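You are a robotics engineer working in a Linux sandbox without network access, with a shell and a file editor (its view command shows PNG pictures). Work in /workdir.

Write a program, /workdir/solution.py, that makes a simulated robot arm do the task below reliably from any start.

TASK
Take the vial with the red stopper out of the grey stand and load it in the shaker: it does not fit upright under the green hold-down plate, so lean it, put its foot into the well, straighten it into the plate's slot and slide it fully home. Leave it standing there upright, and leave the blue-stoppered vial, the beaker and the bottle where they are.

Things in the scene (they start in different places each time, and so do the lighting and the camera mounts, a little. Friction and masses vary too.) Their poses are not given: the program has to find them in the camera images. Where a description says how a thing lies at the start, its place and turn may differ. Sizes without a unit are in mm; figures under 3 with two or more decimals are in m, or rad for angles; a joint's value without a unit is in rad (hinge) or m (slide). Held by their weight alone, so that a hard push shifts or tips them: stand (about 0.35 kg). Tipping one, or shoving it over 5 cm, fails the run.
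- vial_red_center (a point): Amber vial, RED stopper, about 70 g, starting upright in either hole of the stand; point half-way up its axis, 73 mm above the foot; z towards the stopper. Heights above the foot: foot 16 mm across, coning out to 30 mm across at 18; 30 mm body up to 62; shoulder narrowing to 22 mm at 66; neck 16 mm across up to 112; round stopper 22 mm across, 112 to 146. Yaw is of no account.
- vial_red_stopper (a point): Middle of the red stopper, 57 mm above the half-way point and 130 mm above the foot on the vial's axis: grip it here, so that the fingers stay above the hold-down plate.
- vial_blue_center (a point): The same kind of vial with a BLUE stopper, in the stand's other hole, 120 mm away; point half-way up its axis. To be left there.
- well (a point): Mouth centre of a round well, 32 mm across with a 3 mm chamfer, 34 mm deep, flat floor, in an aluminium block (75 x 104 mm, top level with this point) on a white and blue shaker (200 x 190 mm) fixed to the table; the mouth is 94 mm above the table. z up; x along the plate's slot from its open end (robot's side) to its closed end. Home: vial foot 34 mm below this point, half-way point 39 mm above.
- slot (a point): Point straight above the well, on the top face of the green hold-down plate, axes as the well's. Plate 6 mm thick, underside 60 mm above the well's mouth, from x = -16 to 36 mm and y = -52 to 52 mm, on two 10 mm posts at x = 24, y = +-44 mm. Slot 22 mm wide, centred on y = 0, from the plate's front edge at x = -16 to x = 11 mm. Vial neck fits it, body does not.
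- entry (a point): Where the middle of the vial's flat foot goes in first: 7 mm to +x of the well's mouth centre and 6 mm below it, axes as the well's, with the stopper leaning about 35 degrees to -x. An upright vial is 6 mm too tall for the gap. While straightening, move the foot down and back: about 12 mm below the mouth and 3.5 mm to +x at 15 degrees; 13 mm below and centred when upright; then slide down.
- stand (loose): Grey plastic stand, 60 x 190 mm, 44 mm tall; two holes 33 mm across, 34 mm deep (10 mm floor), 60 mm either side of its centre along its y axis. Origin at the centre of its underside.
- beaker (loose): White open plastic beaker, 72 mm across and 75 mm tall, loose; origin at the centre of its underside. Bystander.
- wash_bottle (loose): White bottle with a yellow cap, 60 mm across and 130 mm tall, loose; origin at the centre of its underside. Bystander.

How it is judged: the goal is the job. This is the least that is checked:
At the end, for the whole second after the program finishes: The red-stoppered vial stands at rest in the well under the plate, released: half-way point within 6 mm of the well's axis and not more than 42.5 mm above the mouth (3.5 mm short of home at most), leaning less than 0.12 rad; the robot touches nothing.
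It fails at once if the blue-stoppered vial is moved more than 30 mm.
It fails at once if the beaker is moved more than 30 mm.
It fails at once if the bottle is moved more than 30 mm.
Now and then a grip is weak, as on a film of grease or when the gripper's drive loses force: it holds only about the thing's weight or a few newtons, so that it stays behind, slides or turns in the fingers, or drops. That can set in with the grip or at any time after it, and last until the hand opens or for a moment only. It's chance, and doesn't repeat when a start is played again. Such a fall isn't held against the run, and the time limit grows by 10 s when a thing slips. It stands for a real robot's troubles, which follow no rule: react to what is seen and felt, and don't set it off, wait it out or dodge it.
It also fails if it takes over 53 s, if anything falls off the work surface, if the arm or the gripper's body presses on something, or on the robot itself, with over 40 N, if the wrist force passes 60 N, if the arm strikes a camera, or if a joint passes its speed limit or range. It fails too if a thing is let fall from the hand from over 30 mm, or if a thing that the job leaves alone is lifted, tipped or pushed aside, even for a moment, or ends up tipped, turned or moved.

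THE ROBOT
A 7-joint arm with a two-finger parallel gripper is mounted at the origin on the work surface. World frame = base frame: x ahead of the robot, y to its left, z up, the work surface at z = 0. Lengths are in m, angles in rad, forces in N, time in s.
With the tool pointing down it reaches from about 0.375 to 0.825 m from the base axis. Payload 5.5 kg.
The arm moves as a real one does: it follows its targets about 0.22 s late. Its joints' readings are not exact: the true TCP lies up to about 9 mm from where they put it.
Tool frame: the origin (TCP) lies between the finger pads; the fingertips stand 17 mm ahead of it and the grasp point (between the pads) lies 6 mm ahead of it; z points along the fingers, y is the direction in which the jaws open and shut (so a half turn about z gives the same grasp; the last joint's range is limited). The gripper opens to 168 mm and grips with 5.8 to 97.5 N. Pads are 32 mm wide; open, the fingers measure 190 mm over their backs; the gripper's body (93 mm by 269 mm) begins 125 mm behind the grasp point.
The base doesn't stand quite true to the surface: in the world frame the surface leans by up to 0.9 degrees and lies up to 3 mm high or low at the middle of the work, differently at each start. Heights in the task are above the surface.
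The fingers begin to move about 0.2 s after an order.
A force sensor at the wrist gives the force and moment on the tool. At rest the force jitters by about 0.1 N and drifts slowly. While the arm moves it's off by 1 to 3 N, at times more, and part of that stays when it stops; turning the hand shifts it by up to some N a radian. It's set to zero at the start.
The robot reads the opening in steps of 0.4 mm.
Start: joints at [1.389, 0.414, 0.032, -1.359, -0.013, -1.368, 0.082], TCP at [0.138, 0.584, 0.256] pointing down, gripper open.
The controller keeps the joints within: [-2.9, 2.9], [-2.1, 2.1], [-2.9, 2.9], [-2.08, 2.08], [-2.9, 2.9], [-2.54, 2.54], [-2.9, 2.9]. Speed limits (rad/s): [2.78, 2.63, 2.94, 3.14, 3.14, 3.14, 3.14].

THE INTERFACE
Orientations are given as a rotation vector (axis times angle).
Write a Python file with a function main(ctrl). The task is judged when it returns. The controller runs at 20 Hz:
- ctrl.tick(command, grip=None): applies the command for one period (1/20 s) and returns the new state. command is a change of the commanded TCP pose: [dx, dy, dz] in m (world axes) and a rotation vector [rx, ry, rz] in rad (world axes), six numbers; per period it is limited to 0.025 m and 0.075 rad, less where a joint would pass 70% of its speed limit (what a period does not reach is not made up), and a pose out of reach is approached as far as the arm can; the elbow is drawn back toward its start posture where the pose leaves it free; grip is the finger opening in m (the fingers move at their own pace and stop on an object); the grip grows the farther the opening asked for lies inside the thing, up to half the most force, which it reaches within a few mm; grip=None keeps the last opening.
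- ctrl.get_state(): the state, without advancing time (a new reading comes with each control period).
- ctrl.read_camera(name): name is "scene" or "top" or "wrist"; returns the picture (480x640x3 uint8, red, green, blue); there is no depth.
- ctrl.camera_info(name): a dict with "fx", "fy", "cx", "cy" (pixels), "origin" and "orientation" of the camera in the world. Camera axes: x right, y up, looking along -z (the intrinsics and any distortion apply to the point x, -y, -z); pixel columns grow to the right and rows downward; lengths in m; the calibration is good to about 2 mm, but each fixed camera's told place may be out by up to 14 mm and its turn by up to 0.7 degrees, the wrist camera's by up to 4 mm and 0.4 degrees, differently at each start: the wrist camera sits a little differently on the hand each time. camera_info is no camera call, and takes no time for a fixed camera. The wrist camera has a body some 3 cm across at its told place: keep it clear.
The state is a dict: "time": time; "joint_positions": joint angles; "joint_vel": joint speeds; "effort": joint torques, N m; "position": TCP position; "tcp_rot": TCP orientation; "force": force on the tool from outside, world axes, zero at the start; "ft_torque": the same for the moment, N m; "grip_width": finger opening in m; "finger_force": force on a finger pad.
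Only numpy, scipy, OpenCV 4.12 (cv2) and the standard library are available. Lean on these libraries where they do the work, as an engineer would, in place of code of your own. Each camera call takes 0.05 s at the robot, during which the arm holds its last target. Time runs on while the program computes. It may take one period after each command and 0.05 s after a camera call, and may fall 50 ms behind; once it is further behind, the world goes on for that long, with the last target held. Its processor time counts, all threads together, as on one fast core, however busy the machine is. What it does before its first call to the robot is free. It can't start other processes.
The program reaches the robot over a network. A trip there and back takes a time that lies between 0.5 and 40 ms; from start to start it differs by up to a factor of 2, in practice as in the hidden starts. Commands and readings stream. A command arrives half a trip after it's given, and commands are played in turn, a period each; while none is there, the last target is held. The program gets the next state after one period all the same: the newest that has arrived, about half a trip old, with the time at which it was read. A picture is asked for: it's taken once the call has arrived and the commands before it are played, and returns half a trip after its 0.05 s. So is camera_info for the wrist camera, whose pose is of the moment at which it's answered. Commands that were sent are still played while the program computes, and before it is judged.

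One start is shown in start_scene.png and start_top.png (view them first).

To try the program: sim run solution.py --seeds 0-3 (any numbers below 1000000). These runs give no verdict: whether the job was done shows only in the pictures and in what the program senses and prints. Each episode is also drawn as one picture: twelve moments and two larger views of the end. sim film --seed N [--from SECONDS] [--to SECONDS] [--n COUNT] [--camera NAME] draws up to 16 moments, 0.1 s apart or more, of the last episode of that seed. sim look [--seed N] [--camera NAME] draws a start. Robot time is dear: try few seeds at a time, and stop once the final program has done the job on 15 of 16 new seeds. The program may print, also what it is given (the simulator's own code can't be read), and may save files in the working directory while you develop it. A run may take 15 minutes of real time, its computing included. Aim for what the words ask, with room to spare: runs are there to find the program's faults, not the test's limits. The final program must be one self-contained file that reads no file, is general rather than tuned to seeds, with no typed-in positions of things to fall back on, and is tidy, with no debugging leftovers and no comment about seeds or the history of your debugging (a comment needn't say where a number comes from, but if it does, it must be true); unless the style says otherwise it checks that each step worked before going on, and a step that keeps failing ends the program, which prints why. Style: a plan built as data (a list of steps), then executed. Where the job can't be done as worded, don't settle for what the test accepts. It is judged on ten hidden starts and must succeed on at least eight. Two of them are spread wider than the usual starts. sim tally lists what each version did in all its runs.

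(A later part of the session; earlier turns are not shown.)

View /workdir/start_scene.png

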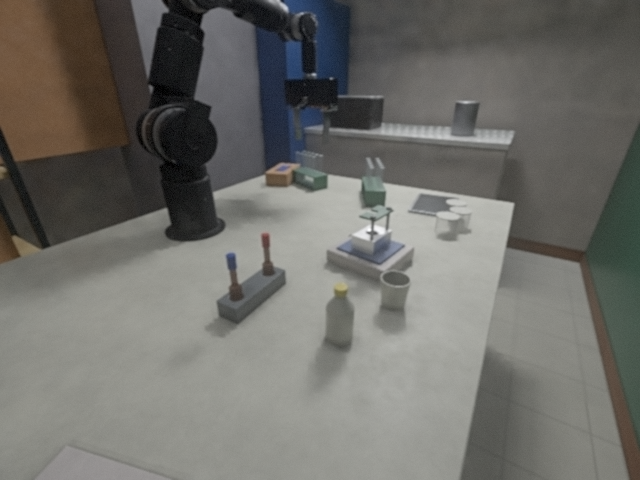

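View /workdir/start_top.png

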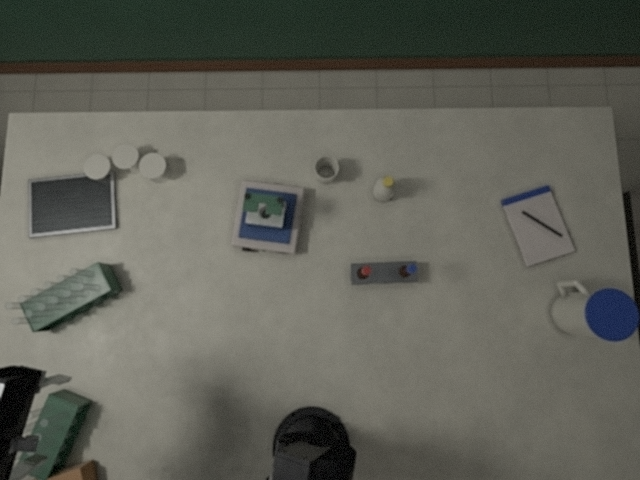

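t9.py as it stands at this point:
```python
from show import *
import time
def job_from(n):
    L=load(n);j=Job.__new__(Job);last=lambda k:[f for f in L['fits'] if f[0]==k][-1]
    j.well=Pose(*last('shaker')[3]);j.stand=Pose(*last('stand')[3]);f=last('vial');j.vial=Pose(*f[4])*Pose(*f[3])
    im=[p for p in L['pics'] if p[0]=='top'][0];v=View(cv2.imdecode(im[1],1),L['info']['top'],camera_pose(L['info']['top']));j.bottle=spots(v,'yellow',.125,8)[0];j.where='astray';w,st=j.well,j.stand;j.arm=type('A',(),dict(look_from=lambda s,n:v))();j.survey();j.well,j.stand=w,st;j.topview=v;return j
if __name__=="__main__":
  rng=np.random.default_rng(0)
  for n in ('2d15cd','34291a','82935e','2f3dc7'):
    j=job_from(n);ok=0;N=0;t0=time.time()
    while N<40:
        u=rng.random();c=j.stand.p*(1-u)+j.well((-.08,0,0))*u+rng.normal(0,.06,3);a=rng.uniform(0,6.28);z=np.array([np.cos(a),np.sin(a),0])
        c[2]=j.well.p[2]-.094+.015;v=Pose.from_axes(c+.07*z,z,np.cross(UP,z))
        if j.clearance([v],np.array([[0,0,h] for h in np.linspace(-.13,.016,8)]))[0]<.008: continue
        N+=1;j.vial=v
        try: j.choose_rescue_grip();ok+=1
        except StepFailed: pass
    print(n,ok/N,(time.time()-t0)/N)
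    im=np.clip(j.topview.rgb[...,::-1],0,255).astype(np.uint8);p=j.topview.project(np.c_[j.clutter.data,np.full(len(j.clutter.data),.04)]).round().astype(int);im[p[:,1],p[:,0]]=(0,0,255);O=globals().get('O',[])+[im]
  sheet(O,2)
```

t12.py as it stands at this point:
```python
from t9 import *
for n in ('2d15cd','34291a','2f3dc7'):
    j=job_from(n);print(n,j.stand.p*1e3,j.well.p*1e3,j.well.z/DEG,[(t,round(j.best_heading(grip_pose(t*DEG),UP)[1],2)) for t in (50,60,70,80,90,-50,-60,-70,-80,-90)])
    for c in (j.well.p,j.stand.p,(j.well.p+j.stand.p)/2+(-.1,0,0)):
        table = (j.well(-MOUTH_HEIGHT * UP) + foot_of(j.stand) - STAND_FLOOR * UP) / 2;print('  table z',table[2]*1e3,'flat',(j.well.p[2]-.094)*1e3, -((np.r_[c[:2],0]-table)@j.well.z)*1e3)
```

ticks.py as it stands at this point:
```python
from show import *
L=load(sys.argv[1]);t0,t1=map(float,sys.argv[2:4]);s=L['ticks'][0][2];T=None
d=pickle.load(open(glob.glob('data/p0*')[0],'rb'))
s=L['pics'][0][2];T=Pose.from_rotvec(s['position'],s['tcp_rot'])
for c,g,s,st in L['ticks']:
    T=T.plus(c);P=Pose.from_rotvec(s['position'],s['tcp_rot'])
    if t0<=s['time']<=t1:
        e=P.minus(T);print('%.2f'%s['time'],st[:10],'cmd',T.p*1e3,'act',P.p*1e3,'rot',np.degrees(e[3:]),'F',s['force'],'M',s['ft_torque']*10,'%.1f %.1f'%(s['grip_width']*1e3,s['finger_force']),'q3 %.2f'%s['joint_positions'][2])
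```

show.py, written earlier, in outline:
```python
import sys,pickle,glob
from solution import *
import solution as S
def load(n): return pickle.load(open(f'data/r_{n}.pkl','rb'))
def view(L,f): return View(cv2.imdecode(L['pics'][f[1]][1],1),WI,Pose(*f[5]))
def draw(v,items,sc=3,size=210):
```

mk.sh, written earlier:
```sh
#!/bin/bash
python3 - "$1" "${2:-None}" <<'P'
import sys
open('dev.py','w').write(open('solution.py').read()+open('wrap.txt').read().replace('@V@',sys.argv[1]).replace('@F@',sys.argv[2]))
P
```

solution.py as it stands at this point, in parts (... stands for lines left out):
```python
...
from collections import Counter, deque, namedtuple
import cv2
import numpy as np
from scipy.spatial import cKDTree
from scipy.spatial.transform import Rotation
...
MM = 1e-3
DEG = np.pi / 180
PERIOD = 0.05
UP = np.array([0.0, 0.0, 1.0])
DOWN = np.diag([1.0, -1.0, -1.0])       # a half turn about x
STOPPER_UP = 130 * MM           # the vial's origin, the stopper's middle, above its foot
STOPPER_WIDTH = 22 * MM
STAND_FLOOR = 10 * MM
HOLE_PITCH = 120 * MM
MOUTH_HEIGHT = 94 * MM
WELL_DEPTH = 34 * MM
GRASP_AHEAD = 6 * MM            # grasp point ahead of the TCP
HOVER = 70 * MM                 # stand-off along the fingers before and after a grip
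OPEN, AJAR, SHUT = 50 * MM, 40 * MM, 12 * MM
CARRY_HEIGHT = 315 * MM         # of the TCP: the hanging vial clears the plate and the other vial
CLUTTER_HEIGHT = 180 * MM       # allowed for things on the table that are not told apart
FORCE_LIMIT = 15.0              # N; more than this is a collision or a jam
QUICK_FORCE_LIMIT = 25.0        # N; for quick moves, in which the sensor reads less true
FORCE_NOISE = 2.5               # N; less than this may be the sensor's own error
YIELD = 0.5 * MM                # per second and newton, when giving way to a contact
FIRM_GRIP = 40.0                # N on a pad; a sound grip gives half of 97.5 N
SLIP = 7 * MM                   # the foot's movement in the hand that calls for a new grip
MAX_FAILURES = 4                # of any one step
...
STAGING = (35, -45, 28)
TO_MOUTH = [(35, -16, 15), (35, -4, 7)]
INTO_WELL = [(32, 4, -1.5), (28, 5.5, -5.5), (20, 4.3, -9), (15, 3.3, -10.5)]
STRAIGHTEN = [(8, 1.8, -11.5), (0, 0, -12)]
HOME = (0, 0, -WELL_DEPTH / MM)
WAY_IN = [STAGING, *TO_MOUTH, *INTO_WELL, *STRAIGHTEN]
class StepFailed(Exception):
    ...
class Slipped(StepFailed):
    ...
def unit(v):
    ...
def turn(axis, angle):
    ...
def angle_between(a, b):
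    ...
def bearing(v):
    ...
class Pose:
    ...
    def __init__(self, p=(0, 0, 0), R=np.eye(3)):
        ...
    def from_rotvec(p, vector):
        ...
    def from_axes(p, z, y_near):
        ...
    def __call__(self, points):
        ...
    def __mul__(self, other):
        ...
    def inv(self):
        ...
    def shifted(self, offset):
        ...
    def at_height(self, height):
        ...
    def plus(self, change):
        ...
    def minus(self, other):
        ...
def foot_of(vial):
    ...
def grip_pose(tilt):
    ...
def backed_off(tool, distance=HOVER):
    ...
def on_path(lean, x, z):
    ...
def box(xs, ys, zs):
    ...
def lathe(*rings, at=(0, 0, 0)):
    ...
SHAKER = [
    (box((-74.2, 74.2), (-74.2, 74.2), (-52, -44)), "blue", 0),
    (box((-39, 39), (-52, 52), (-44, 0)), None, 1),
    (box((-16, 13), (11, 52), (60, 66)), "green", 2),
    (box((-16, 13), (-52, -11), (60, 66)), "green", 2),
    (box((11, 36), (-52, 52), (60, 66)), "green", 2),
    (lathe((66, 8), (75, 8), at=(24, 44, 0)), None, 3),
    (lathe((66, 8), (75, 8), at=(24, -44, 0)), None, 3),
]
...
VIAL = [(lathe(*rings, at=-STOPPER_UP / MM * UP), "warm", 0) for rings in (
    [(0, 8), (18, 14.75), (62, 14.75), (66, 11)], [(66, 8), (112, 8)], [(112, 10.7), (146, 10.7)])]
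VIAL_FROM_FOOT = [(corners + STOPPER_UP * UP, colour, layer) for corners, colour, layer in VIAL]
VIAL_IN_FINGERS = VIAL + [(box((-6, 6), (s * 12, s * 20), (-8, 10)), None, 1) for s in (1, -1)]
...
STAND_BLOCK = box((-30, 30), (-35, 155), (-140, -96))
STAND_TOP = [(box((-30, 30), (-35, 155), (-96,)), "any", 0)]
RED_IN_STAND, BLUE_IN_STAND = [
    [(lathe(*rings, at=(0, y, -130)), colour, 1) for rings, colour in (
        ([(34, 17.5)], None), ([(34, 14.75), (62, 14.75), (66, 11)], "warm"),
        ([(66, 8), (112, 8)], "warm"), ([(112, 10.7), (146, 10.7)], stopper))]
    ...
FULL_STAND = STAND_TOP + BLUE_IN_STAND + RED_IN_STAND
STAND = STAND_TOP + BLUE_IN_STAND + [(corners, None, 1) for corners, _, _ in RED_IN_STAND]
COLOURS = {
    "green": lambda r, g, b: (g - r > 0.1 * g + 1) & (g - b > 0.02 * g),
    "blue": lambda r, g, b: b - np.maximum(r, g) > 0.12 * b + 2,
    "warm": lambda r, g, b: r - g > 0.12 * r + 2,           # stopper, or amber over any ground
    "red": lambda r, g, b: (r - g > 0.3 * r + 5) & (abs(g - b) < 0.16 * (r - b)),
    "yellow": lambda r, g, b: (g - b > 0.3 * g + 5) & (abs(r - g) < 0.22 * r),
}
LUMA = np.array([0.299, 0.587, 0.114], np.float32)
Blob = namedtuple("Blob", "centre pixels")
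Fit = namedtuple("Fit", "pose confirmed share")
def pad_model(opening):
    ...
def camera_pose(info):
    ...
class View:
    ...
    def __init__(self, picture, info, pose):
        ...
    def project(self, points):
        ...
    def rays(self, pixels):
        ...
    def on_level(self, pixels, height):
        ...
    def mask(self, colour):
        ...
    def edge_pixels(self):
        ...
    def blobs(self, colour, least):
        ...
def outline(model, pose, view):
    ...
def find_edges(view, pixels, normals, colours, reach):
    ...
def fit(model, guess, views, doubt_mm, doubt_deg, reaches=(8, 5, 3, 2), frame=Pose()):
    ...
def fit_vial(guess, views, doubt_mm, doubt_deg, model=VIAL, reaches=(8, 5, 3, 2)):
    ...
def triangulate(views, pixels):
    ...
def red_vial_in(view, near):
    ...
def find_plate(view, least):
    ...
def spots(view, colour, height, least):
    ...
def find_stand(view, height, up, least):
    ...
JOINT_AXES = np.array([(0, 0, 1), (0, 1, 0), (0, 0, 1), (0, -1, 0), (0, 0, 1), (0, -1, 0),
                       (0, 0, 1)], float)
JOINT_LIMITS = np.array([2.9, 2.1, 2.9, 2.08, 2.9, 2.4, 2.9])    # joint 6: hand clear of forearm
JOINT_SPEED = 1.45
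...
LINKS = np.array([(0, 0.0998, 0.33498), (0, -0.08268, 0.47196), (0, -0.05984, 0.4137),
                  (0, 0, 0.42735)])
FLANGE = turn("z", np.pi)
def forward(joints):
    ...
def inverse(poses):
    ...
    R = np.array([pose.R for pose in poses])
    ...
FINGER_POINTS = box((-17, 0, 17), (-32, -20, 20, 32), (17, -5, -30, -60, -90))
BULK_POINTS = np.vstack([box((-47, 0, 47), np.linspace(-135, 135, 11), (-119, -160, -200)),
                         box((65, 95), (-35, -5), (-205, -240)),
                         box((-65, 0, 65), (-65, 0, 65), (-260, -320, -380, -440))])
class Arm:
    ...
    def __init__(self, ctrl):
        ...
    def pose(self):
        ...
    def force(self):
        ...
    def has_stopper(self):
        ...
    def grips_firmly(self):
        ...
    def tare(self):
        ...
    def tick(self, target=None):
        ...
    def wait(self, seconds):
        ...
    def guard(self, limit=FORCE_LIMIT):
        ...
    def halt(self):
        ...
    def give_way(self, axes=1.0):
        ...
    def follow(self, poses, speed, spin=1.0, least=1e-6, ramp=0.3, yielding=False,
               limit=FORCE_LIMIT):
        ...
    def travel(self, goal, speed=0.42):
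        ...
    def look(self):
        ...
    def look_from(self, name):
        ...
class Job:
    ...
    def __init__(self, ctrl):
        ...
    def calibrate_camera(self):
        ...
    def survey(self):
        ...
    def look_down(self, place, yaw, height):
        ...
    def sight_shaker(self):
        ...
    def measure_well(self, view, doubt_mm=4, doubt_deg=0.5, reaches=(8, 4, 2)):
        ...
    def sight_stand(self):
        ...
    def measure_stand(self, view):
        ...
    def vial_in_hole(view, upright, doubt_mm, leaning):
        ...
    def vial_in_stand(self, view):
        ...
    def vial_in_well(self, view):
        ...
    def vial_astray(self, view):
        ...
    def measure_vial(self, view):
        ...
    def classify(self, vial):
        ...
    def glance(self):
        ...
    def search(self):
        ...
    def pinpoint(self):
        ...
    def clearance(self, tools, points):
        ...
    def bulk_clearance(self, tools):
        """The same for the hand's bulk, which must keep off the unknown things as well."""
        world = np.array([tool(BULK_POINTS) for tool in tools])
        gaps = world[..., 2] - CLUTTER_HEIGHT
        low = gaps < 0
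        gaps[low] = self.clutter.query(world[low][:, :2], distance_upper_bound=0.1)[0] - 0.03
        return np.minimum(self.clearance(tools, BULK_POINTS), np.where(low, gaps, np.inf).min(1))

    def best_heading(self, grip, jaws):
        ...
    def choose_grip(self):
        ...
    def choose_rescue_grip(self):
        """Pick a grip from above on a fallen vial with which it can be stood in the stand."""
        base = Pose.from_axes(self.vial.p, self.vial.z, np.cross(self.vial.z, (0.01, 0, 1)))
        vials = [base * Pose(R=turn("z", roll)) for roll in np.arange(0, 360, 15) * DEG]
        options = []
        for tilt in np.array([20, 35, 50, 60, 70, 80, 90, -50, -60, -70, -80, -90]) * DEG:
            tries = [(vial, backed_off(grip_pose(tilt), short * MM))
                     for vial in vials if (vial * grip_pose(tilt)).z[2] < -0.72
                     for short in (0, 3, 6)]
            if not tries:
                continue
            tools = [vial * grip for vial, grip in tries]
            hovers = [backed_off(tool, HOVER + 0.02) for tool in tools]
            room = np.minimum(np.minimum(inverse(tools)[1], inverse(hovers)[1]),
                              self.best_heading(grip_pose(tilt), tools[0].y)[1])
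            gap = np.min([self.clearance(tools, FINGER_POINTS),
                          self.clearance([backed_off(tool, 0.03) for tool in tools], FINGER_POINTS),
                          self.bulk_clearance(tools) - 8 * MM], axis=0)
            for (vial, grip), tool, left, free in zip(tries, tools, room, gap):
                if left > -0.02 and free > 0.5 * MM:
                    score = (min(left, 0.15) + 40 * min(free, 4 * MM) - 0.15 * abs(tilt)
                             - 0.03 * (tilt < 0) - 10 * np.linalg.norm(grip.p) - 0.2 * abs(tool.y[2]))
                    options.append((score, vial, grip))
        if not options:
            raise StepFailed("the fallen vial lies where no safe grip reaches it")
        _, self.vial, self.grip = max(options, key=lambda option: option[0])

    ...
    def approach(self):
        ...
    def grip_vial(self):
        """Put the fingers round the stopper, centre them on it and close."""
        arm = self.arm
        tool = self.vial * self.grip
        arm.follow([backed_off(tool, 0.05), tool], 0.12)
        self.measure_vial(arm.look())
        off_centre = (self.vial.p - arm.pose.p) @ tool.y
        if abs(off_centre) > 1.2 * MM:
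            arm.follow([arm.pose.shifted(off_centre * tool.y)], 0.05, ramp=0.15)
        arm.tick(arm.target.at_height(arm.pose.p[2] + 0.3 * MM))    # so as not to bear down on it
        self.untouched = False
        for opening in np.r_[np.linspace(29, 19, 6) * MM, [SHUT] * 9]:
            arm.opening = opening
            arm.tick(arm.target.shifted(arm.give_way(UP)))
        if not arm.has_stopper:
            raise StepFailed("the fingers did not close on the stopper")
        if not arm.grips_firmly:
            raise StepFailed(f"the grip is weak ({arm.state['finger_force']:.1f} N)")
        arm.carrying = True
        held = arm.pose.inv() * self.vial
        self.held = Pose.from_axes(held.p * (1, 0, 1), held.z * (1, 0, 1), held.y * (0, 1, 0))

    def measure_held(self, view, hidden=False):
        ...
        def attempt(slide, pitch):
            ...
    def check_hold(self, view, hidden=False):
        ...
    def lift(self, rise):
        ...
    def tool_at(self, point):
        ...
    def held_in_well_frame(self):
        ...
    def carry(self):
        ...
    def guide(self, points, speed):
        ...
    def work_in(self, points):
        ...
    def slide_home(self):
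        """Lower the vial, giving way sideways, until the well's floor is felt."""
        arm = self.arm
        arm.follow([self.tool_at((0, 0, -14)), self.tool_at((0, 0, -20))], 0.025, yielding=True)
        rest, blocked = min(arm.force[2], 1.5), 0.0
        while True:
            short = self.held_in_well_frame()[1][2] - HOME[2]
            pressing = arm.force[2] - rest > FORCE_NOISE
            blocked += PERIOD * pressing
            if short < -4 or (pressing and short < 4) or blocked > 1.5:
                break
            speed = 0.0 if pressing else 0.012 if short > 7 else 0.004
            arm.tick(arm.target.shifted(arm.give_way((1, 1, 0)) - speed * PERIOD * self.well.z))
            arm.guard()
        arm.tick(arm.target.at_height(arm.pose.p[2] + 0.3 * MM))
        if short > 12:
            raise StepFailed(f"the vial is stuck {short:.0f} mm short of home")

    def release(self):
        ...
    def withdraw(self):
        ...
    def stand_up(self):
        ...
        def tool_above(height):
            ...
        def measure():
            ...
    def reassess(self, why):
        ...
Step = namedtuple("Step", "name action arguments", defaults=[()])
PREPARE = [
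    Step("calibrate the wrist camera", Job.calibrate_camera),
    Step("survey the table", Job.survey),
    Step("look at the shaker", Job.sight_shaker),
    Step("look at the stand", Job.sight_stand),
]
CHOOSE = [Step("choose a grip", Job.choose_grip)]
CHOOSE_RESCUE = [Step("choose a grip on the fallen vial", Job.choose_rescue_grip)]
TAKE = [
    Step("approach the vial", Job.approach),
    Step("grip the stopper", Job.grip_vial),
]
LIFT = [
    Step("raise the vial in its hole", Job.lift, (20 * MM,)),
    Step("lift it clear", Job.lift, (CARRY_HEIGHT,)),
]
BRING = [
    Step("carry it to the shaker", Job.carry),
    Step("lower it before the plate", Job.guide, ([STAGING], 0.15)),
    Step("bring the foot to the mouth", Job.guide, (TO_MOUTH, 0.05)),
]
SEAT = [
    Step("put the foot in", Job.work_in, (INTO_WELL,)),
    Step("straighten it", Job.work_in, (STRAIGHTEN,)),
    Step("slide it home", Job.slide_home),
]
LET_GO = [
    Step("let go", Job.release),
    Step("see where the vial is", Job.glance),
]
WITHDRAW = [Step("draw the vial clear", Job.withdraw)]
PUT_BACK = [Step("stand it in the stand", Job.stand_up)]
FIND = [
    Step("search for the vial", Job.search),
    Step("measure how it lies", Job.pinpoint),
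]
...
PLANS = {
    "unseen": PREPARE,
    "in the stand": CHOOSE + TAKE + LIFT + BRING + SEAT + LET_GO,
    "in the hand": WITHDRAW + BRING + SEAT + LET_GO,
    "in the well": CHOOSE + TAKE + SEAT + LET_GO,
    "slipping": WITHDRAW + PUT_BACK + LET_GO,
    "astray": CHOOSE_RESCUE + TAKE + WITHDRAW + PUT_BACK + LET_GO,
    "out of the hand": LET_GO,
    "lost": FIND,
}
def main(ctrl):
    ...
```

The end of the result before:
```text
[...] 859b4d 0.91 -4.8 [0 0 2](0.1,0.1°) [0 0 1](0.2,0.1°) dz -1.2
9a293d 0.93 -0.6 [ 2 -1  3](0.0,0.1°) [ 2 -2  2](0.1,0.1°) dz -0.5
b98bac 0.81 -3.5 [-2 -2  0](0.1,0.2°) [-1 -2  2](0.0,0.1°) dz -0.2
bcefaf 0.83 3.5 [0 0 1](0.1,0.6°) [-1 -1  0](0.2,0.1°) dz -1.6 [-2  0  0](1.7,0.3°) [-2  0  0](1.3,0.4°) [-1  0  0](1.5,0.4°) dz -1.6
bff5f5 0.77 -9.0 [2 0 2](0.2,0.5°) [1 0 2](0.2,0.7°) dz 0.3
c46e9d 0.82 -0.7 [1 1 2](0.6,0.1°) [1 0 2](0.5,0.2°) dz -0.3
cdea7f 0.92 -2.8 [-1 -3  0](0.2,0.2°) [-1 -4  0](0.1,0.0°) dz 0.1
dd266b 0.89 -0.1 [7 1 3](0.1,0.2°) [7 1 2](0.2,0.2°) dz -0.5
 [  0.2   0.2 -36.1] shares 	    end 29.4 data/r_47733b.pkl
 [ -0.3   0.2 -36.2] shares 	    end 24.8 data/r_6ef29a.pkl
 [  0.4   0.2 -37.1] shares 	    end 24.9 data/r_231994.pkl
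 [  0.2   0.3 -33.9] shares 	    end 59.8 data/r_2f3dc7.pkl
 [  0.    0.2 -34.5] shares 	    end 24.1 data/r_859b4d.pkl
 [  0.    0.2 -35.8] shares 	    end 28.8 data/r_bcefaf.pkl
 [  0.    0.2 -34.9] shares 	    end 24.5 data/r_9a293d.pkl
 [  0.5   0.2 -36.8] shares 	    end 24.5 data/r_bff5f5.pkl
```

```bash
cd /workdir; sed -i 's/if short < -4 or/if short < -6 or/' solution.py; cat > t12.py <<'E'
from t9 import *
j=job_from('34291a')
for a in range(0,360,60):
    z=np.array([np.cos(a*DEG),np.sin(a*DEG),0]);v=Pose.from_axes([.55,0,.010],z,np.cross(UP,z));j.vial=v
    base=Pose.from_axes(j.vial.p,j.vial.z,np.cross(j.vial.z,(.01,0,1)))
    for t in (50,60,70,-60):
        vs=[base*Pose(R=turn('z',r)) for r in (0,np.pi)];v=min(vs,key=lambda v:(v*grip_pose(t*DEG)).z[2])
        T=[v*backed_off(grip_pose(t*DEG),s*MM) for s in (0,3,6)]
        print(a,t,'room %.2f %.2f'%(inverse(T)[1][0],inverse([backed_off(T[0],.09)])[1][0]),'stand %.2f'%j.best_heading(grip_pose(t*DEG),T[0].y)[1],'fing',j.clearance(T,FINGER_POINTS)*1e3,'bulk',j.bulk_clearance(T)*1e3)
E
python3 t12.py
```

```text
0 50 room -0.19 -0.17 stand 0.16 fing [-3.6 -1.3  1. ] bulk [-28.  -28.1 -26.7]
0 60 room -0.19 -0.19 stand 0.06 fing [-2.2  0.4  2.9] bulk [-13.7 -14.6 -15.3]
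0 70 room -0.19 -0.19 stand -0.05 fing [-0.4  2.4  5.3] bulk [-12.9 -12.2 -11.5]
0 -60 room 0.37 0.24 stand 0.06 fing [-2.2  0.4  2.9] bulk [-13.7 -14.6 -15.3]
60 50 room 0.26 0.30 stand 0.16 fing [-3.7 -1.4  0.9] bulk [-11.8 -10.1  -8.3]
60 60 room 0.31 0.34 stand 0.06 fing [-2.4  0.2  2.8] bulk [-20.1 -20.9 -21.6]
60 70 room 0.39 0.42 stand -0.05 fing [-0.5  2.3  5.1] bulk [-13.3 -12.4 -11.4]
60 -60 room 0.53 0.45 stand 0.06 fing [-2.4  0.2  2.8] bulk [-20.1 -20.9 -21.6]
120 50 room -0.06 -0.02 stand 0.16 fing [-3.8 -1.5  0.8] bulk [ -9.7 -11.4 -13.2]
120 60 room -0.03 0.02 stand 0.06 fing [-2.5  0.1  2.7] bulk [-3.8 -2.3 -0.9]
120 70 room 0.05 0.11 stand -0.05 fing [-0.6  2.2  5. ] bulk [-23.4 -23.  -22.5]
120 -60 room -0.03 0.02 stand 0.06 fing [-2.5  0.1  2.7] bulk [-3.8 -2.3 -0.9]
180 50 room -0.43 -0.49 stand 0.12 fing [-3.5 -1.2  1.1] bulk [47.  48.9 50.8]
180 60 room -0.16 -0.28 stand 0.06 fing [-2.2  0.4  3. ] bulk [25.  26.4 27.9]
180 70 room -0.14 -0.14 stand -0.05 fing [-0.3  2.5  5.3] bulk [2.9 3.8 4.8]
180 -60 room -0.16 -0.28 stand 0.06 fing [-2.2  0.4  3. ] bulk [25.  26.4 27.9]
240 50 room 0.19 0.21 stand 0.12 fing [-3.6 -1.3  1. ] bulk [37.5 39.8 42.1]
240 60 room 0.19 0.21 stand 0.06 fing [-2.3  0.3  2.9] bulk [20.3 21.8 23.3]
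240 70 room 0.21 0.24 stand -0.05 fing [-0.4  2.4  5.3] bulk [-2.4 -1.4 -0.4]
240 -60 room 0.19 0.21 stand 0.06 fing [-2.3  0.3  2.9] bulk [20.3 21.8 23.3]
300 50 room 0.38 0.35 stand 0.12 fing [-3.8 -1.5  0.8] bulk [-28.5 -29.3 -27.5]
300 60 room 0.43 0.45 stand 0.06 fing [-2.5  0.1  2.7] bulk [-23.3 -24.2 -24.8]
300 70 room 0.52 0.54 stand -0.05 fing [-0.6  2.3  5.1] bulk [-22.  -22.6 -23.1]
300 -60 room 0.53 0.45 stand 0.06 fing [-2.5  0.1  2.7] bulk [-23.3 -24.2 -24.8]
```

```bash
cd /workdir; python3 - <<'E'
s=open('solution.py').read()
def rep(a,b):
    global s
    assert s.count(a)==1,(a,s.count(a)); s=s.replace(a,b)
rep('''        gaps = world[..., 2] - CLUTTER_HEIGHT
''','''        afield = np.linalg.norm(world[..., :2] - (self.well.p + self.stand.p)[:2] / 2, axis=2)
        gaps = world[..., 2] - np.where(afield < WORK_RADIUS, BEAKER_HEIGHT, CLUTTER_HEIGHT)
''')
rep("CLUTTER_HEIGHT = 180 * MM       # allowed for things on the table that are not told apart","""WORK_RADIUS = 0.45              # about the middle between the stand and the shaker
BEAKER_HEIGHT = 85 * MM         # allowed for things within it that are not told apart
CLUTTER_HEIGHT = 200 * MM       # allowed for things beyond it""")
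rep("for short in (0, 3, 6)]","for short in (0, 3, 6, 9)]")
rep("40 * min(free, 4 * MM)","40 * min(free, 5 * MM)")
rep('''        arm.follow([backed_off(tool, 0.05), tool], 0.12)
''','''        if self.where == "astray":      # the fingertips may touch the table
            arm.follow([backed_off(tool, 0.05), backed_off(tool, 0.012)], 0.12)
            arm.follow([tool], 0.015, yielding=True)
        else:
            arm.follow([backed_off(tool, 0.05), tool], 0.12)
''')
open('solution.py','w').write(s)
E
python3 t9.py; ./mk.sh 1 "_F(('carry',0.45,26,.5),('lift it',0.4,21.85,99),('carry',1.1,26,.5))"; sim run dev.py --seeds 23,30,31,32 > o2.txt; grep -v -E "look at|peaks.*xx" o2.txt | cut -c1-160
```

```text
2d15cd 0.675 0.15016286373138427
34291a 0.9 0.1357264459133148
82935e 0.925 0.14040876626968385
2f3dc7 0.625 0.14699036478996277
seed 23: stopped at 53.00 s: out of time (53.0 s, 0.53 s of it while the program computed)
  peaks (forces smoothed over 0.04 s; joint_speed as a share of its limit): {'wrist_N': 7.79, 'joint_speed': 0.41}
  printed:
    FAULT ('carry', 1.1, 26, 0.5)
    4.5 approach the vial            Fmax [-2.3  0.9  2.2] shares foot 0.82 stand 0.96
    5.9 grip the stopper             Fmax [-0.4  0.9  1.9] give [0. 0. 0.] foot [  68.7 -321.9  -84.4] shares foot 0.76 stand 0.89
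    8.2 raise the vial in its hole   Fmax [ 1.1 -0.1 -1.4] give [0. 0. 0.] foot [  68.7 -321.7  -65. ] shares held 0.74
    8.8 lift it clear                Fmax [ 0.9  0.3 -2.5] give [0. 0. 0.] foot [  66.7 -323.6   80. ] shares held 0.80
    10.0 carry it to the shaker       Fmax [-4.3  1.4  1.5] give [0. 0. 0.] foot [ 15.  -63.6  99.9] shares 
    'carry it to the shaker' failed: the grip weakened
    12.1 let go                       Fmax [-0.5 -0.1  0.3] shares 
    12.5 search for the vial          Fmax [0.  0.2 3.1] shares 
    13.8 measure how it lies          Fmax [ 2.4 -1.7  1.3] shares vial 0.68
    16.6 approach the vial            Fmax [ 2.4  1.7 -0.4] shares vial 0.89
    19.6 grip the stopper             Fmax [ 1.  -0.4  2.3] give [0. 0. 0.] foot [-188.6   41.7  -80.1] shares vial 0.97
    23.3 draw the vial clear          Fmax [-0.4  1.1 -2. ] give [0. 0. 0.] foot [-190.6   38.9  209.9] shares 
    25.2 stand it in the stand        Fmax [-1.1  3.2  7.7] give [-0.1  0.5  1.3] foot [  70.6 -322.2  -77.4] shares held 0.95 stand 0.27
    32.4 let go                       Fmax [0.1 2.3 5.1] shares 
    33.7 approach the vial            Fmax [-4.4  3.9 -1.1] shares foot 0.75 stand 0.89
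    37.1 grip the stopper             Fmax [ 1.8 -0.3  2.4] give [0. 0. 0.] foot [  64.2 -323.7  -85.5] shares foot 0.70 stand 0.86
    39.7 raise the vial in its hole   Fmax [ 0.   1.2 -0.2] give [0. 0. 0.] foot [  64.6 -324.1  -66. ] shares held 0.77
    40.3 lift it clear                Fmax [ 1.1  0.9 -2.2] give [0. 0. 0.] foot [  62.9 -326.3   81.7] shares held 0.78
    41.6 carry it to the shaker       Fmax [ 2.9  1.7 -1.1] give [0. 0. 0.] foot [-43.3  -0.9 110.6] shares held 0.79 shaker 0.55
    43.6 lower it before the plate    Fmax [-0.7 -0.8  2.3] give [0. 0. 0.] foot [-44.8   1.   29.1] shares held 0.80 shaker 0.73
    44.9 bring the foot to the mouth  Fmax [-1.4  0.7  0.3] give [0. 0. 0.] foot [-3.8 -1.2  6.8] shares held 0.82 shaker 0.62
    46.5 put the foot in              Fmax [-1.4  0.  -0.1] give [0. 0. 0.] foot [  3.   -2.2 -10.6] shares shaker 0.76
    49.1 straighten it                Fmax [-0.1 -0.3 -1.6] give [0. 0. 0.] foot [ -0.5   0.6 -12.2] shares shaker 0.79
    51.0 slide it home                Fmax [-0.6  0.2 -1. ] give [0. 0. 0.] foot [  0.2   0.3 -30.1] shares 
    .shifted(arm.give_way((1, 1, 0)) - speed * PERIOD * self.well.z))
        ~~~~~~~~^^^^^^^^^^^^^^^^^^^^^^^^^^^^^^^^^^^^^^^^^^^^^^^^^^^^^^^^^^^^^^^^^^^^^^^^^^^^
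      File "/workdir/dev.py", line 494, in tick
        self.state = self.ctrl.tick(target.minus(self.target), self.opening)
                     ~~~~~~~~~~~~~~^^^^^^^^^^^^^^^^^^^^^^^^^^^^^^^^^^^^^^^^^
      File "/workdir/dev.py", line 1139, in tick
        st=s.c.tick(cmd,g);s.t=st['time'];_LOG['ticks'].append((np.array(cmd),g,st,s.step));return st
    Over: ended
    
    end 53.0 data/r_24bcca.pkl
seed 30: ran (26.61 s, 1.11 s of it while the program computed)
  peaks (forces smoothed over 0.04 s; joint_speed as a share of its limit): {'wrist_N': 5.34, 'joint_speed': 0.43}
  printed:
    FAULT ('carry', 1.1, 26, 0.5)
    4.5 approach the vial            Fmax [ 3.4 -0.1  0.9] shares foot 0.76 stand 0.77
    6.0 grip the stopper             Fmax [-1.4  0.5 -1.4] give [0. 0. 0.] foot [ -27.7 -353.5  -83.8] shares foot 0.75 stand 0.65
    8.3 raise the vial in its hole   Fmax [-0.1  0.5 -2. ] give [0. 0. 0.] foot [ -27.6 -354.   -64. ] shares held 0.79
    8.9 lift it clear                Fmax [-0.6  0.3 -2.4] give [0. 0. 0.] foot [ -28.  -354.5   85.5] shares held 0.82
    10.2 carry it to the shaker       Fmax [-4.8  3.8 -0.1] give [0. 0. 0.] foot [ -3.8 -85.6 100.9] shares 
    'carry it to the shaker' failed: the grip weakened
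    12.2 let go                       Fmax [-0.2  0.   1.1] shares 
    12.6 measure how it lies          Fmax [ 3.8 -0.1  1.4] shares vial 0.77
    'choose a grip on the fallen vial' failed: the fallen vial lies where no safe grip reaches it
    15.4 measure how it lies          Fmax [-2.4  1.5 -1.2] shares vial 0.82
    'choose a grip on the fallen vial' failed: the fallen vial lies where no safe grip reaches it
    17.9 search for the vial          Fmax [-3.4 -0.6 -1.9] shares 
    19.6 measure how it lies          Fmax [2.8 0.  3.4] shares vial 0.81
    'choose a grip on the fallen vial' failed: the fallen vial lies where no safe grip reaches it
    22.6 measure how it lies          Fmax [-2.2  2.3 -0.4] shares vial 0.84
    'choose a grip on the fallen vial' failed: the fallen vial lies where no safe grip reaches it
    giving up: 'choose a grip on the fallen vial' keeps failing
    end 25.1 data/r_7eb02e.pkl
seed 31: ran (34.35 s, 0.78 s of it while the program computed)
  peaks (forces smoothed over 0.04 s; joint_speed as a share of its limit): {'wrist_N': 12.11, 'joint_speed': 0.33}
  printed:
    FAULT ('lift it', 0.4, 21.85, 99)
    5.1 approach the vial            Fmax [-3.2 -0.8  0.2] shares foot 0.65 stand 0.87
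    6.5 grip the stopper             Fmax [-1.   0.2  6.5] give [0. 0. 0.] foot [ -45.2 -385.4  -85.9] shares foot 0.74 stand 0.83
    8.7 raise the vial in its hole   Fmax [-1.4 -0.6 -2.6] give [0. 0. 0.] foot [ -41.8 -381.8  -66.6] shares held 0.69
    9.3 lift it clear                Fmax [-1.   0.6 -3.9] give [0. 0. 0.] foot [ -41.9 -383.    -3.8] shares 
    'lift it clear' failed: the grip weakened
    10.5 stand it in the stand        Fmax [0.5 0.7 1.9] give [0. 0. 0.] foot [ -43.3 -383.1  -78.8] shares held 0.89 stand 0.87
    12.9 let go                       Fmax [ 0.8 -0.9 -1.9] shares 
    14.4 grip the stopper             Fmax [-0.  -0.1 -2. ] give [0. 0. 0.] foot [ -44.3 -383.4  -85.6] shares foot 0.69 stand 0.85
    16.8 raise the vial in its hole   Fmax [ 0.1  0.5 -3.1] give [0. 0. 0.] foot [ -41.1 -380.2  -65.6] shares held 0.64
    17.4 lift it clear                Fmax [ 0.  -0.2 -3.2] give [0. 0. 0.] foot [ -43.7 -382.9   85.5] shares held 0.82
    18.6 carry it to the shaker       Fmax [ 3.7  1.8 -2.6] give [0. 0. 0.] foot [-43.6  -0.4 111.5] shares held 0.80 shaker 0.74
    20.8 lower it before the plate    Fmax [1.4 0.2 1.1] give [0. 0. 0.] foot [-45.    1.6  29.1] shares held 0.77 shaker 0.83
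    22.2 bring the foot to the mouth  Fmax [-0.8 -0.1 -0.7] give [0. 0. 0.] foot [-2.4 -1.2  7.6] shares held 0.64 shaker 0.71
    23.8 put the foot in              Fmax [ 1.1 -0.7 -0.7] give [0. 0. 0.] foot [  2.5  -0.7 -11.3] shares shaker 0.86
    26.3 straighten it                Fmax [ 0.5  0.1 -1.7] give [0. 0. 0.] foot [ -0.5   0.4 -12.6] shares shaker 0.84
    28.2 slide it home                Fmax [ 0.9  0.1 10.2] give [0. 0. 0.] foot [  0.1   0.1 -35.3] shares 
    31.5 let go                       Fmax [-0.1  0.4 12.7] shares 
    done: the vial stands home in the well
    end 32.9 data/r_9eeb90.pkl
seed 32: stopped at 53.00 s: out of time (53.0 s, 0.8 s of it while the program computed)
  peaks (forces smoothed over 0.04 s; joint_speed as a share of its limit): {'wrist_N': 16.89, 'joint_speed': 0.44}
  printed:
    FAULT ('carry', 1.1, 26, 0.5)
    4.4 approach the vial            Fmax [-3.6  0.1  0.6] shares foot 0.74 stand 0.89
    5.8 grip the stopper             Fmax [0.6 0.4 2. ] give [0. 0. 0.] foot [ -76.2 -259.2  -83.5] shares foot 0.74 stand 0.91
    8.4 raise the vial in its hole   Fmax [-0.8  0.6 -1.9] give [0. 0. 0.] foot [ -76.  -259.   -63.8] shares held 0.75
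    9.0 lift it clear                Fmax [-0.6 -0.  -3.9] give [0. 0. 0.] foot [ -78.  -258.4   83.6] shares held 0.78
    10.3 carry it to the shaker       Fmax [ 3.5  0.8 -2.2] give [0. 0. 0.] foot [-43.5  -7.6 109.2] shares 
    'carry it to the shaker' failed: the grip weakened
    12.1 let go                       Fmax [ 0.1 -0.2  0.3] shares 
    12.6 measure how it lies          Fmax [-2.2  1.9  1.3] shares vial 0.71
    15.4 approach the vial            Fmax [ 0.8 -2.6  0.1] shares vial 0.85
    18.6 grip the stopper             Fmax [ 1.   5.2 14. ] shares vial 0.93
    'grip the stopper' failed: the fingers did not close on the stopper
    22.1 let go                       Fmax [-1.  -0.6 -1.4] shares 
    23.4 search for the vial          Fmax [0.3 1.9 1.6] shares 
    24.8 measure how it lies          Fmax [2.6 2.2 0.9] shares vial 0.78
    27.8 approach the vial            Fmax [-0.3  0.8  2.7] shares vial 0.90
    31.3 grip the stopper             Fmax [-1.3  8.1 15.3] shares 
    'grip the stopper' failed: met a force of 16 N
    34.9 search for the vial          Fmax [-0.2  0.5 -2.4] shares 
    36.4 measure how it lies          Fmax [ 2.5 -1.1 -1.2] shares vial 0.68
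    39.5 approach the vial            Fmax [-0.6 -0.9  2.1] shares vial 0.93
    42.6 grip the stopper             Fmax [-0.2  3.7  8.2] shares vial 0.94
    'grip the stopper' failed: the fingers did not close on the stopper
    46.2 let go                       Fmax [ 0.2 -1.4 -2.3] shares 
    47.6 search for the vial          Fmax [1.  1.3 1.3] shares 
    48.9 measure how it lies          Fmax [-2.7  1.7  1. ] shares vial 0.79
    52.0 approach the vial            Fmax [0.8 1.9 0.2] shares 
    (legs[k] * (1 - (ends[k] - t) / spans[k])).shifted(self.given))
        ~~~~~~~~~^^^^^^^^^^^^^^^^^^^^^^^^^^^^^^^^^^^^^^^^^^^^^^^^^^^^^^^^^^^^^^^^^^^^^^^^^^^^^
      File "/workdir/dev.py", line 494, in tick
        self.state = self.ctrl.tick(target.minus(self.target), self.opening)
                     ~~~~~~~~~~~~~~^^^^^^^^^^^^^^^^^^^^^^^^^^^^^^^^^^^^^^^^^
      File "/workdir/dev.py", line 1139, in tick
        st=s.c.tick(cmd,g);s.t=st['time'];_LOG['ticks'].append((np.array(cmd),g,st,s.step));return st
    Over: ended
    
    end 53.0 data/r_c250f8.pkl
seed 23 drawn, picture: /workdir/pics/film_35_23.png
seed 30 drawn, picture: /workdir/pics/film_35_30.png
seed 31 drawn, picture: /workdir/pics/film_35_31.png
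seed 32 drawn, picture: /workdir/pics/film_35_32.png
4 run
```

```bash
cd /workdir; python3 ticks.py c250f8 20.5 22.2 | awk 'NR%3==0' | cut -c1-170; python3 - <<'E'
from show import *
o=[]
for n in ('c250f8','7eb02e'):
  L=load(n);w=Pose(*[f for f in L['fits'] if f[0]=='shaker'][0][3])
  for f in [f for f in L['fits'] if f[0]=='vial'][:4 if n=='c250f8' else 2]:
    p=Pose(*f[4])*Pose(*f[3]);print(n,f[7],p.p*1e3,p.z*100,w.inv()(p.p)*1e3,Pose(*f[5]).R[:,0]*100)
    o.append(draw(view(L,f),[(VIAL,p)],2,320))
sheet(o)
E
```

View /workdir/m.png

```text
20.60 grip the s cmd [212.6 171.   31. ] act [213.5 172.6  34.1] rot [-0. -0.  0.] F [-0.5  1.8  0.1] M [ 9.1 -5.1  0.2] 39.8 0.0 q3 -0.08
20.75 grip the s cmd [212.1 170.   29. ] act [212.9 171.6  32.2] rot [-0. -0.  0.] F [-1.1  1.9  0.1] M [ 9.  -5.1  0.3] 39.8 0.0 q3 -0.08
20.90 grip the s cmd [211.7 169.3  27.6] act [212.4 170.7  30.3] rot [-0. -0.  0.] F [-0.8  1.  -0.2] M [ 9.2 -5.1  0.3] 39.8 0.0 q3 -0.08
21.05 grip the s cmd [211.6 169.2  27.4] act [212.  170.   28.8] rot [-0.  -0.1  0. ] F [0.1 4.5 5.3] M [11.2 -5.2 -0.1] 39.8 2.6 q3 -0.08
21.20 grip the s cmd [211.6 169.3  27.7] act [212.  170.   28.5] rot [-0.  -0.1  0. ] F [ 0.2  6.5 13.4] M [ 7.9 -0.8 -1.2] 39.8 6.7 q3 -0.08
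21.40 grip the s cmd [211.7 169.4  29. ] act [212.  169.9  28.5] rot [ 0.  -0.1  0.1] F [ 0.9  7.  12.3] M [10.3 -3.3 -0.7] 39.8 6.1 q3 -0.08
21.55 grip the s cmd [211.7 169.4  29.8] act [212.  169.9  28.5] rot [ 0.  -0.1  0.1] F [ 1.8  7.5 10.5] M [13.3 -5.6 -0.3] 39.8 5.2 q3 -0.09
21.70 grip the s cmd [211.7 169.4  30.2] act [211.9 169.7  28.6] rot [ 0.  -0.1  0. ] F [-0.5  1.8  0. ] M [ 9.1 -5.2  0.3] 26.6 0.0 q3 -0.09
21.85 grip the s cmd [211.7 169.4  30.2] act [211.7 169.4  28.8] rot [-0.  -0.1  0. ] F [-0.4  1.6 -0.2] M [ 8.9 -5.   0.3] 20.1 0.1 q3 -0.09
22.00 grip the s cmd [211.7 169.4  30.2] act [211.2 168.8  29.5] rot [-0.1  0.   0. ] F [-0.8  1.5 -1.1] M [10.5 -5.2  0.3] 17.2 44.5 q3 -0.09
22.15 let go cmd [211.7 169.4  30.2] act [211.1 168.8  30.2] rot [-0.1  0.   0. ] F [-0.3  1.6 -0.9] M [10.5 -5.2  0.3] 17.2 44.5 q3 -0.09
c250f8 measure how it lies [205.1 164.9  30.1] [-95.   30.6  -6.2] [-367.6   32.9  -64.1] [ 63.8 -77.   -0. ]
c250f8 approach the vial [209.4 165.2  19.6] [-92.8  36.5   7.8] [-363.3   33.6  -74.5] [-29.6 -81.4  50. ]
c250f8 grip the stopper [205.7 160.1   9.6] [-95.6  29.   -4.5] [-366.3   28.1  -84.5] [-28. -82.  50.]
c250f8 measure how it lies [204.7 162.   24.4] [-95.8  28.7  -1.8] [-367.6   29.9  -69.8] [ 64.1 -76.8  -0.1]
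7eb02e measure how it lies [196.7 200.9   0.2] [-6.8 99.7 -4.1] [-326.3   44.6  -88.6] [ 62.7 -77.9  -0.1]
7eb02e measure how it lies [198.7 200.4   6.6] [-6.4 99.7 -5.3] [-324.2   43.9  -82.2] [ 66.2 -74.9  -0. ]
```

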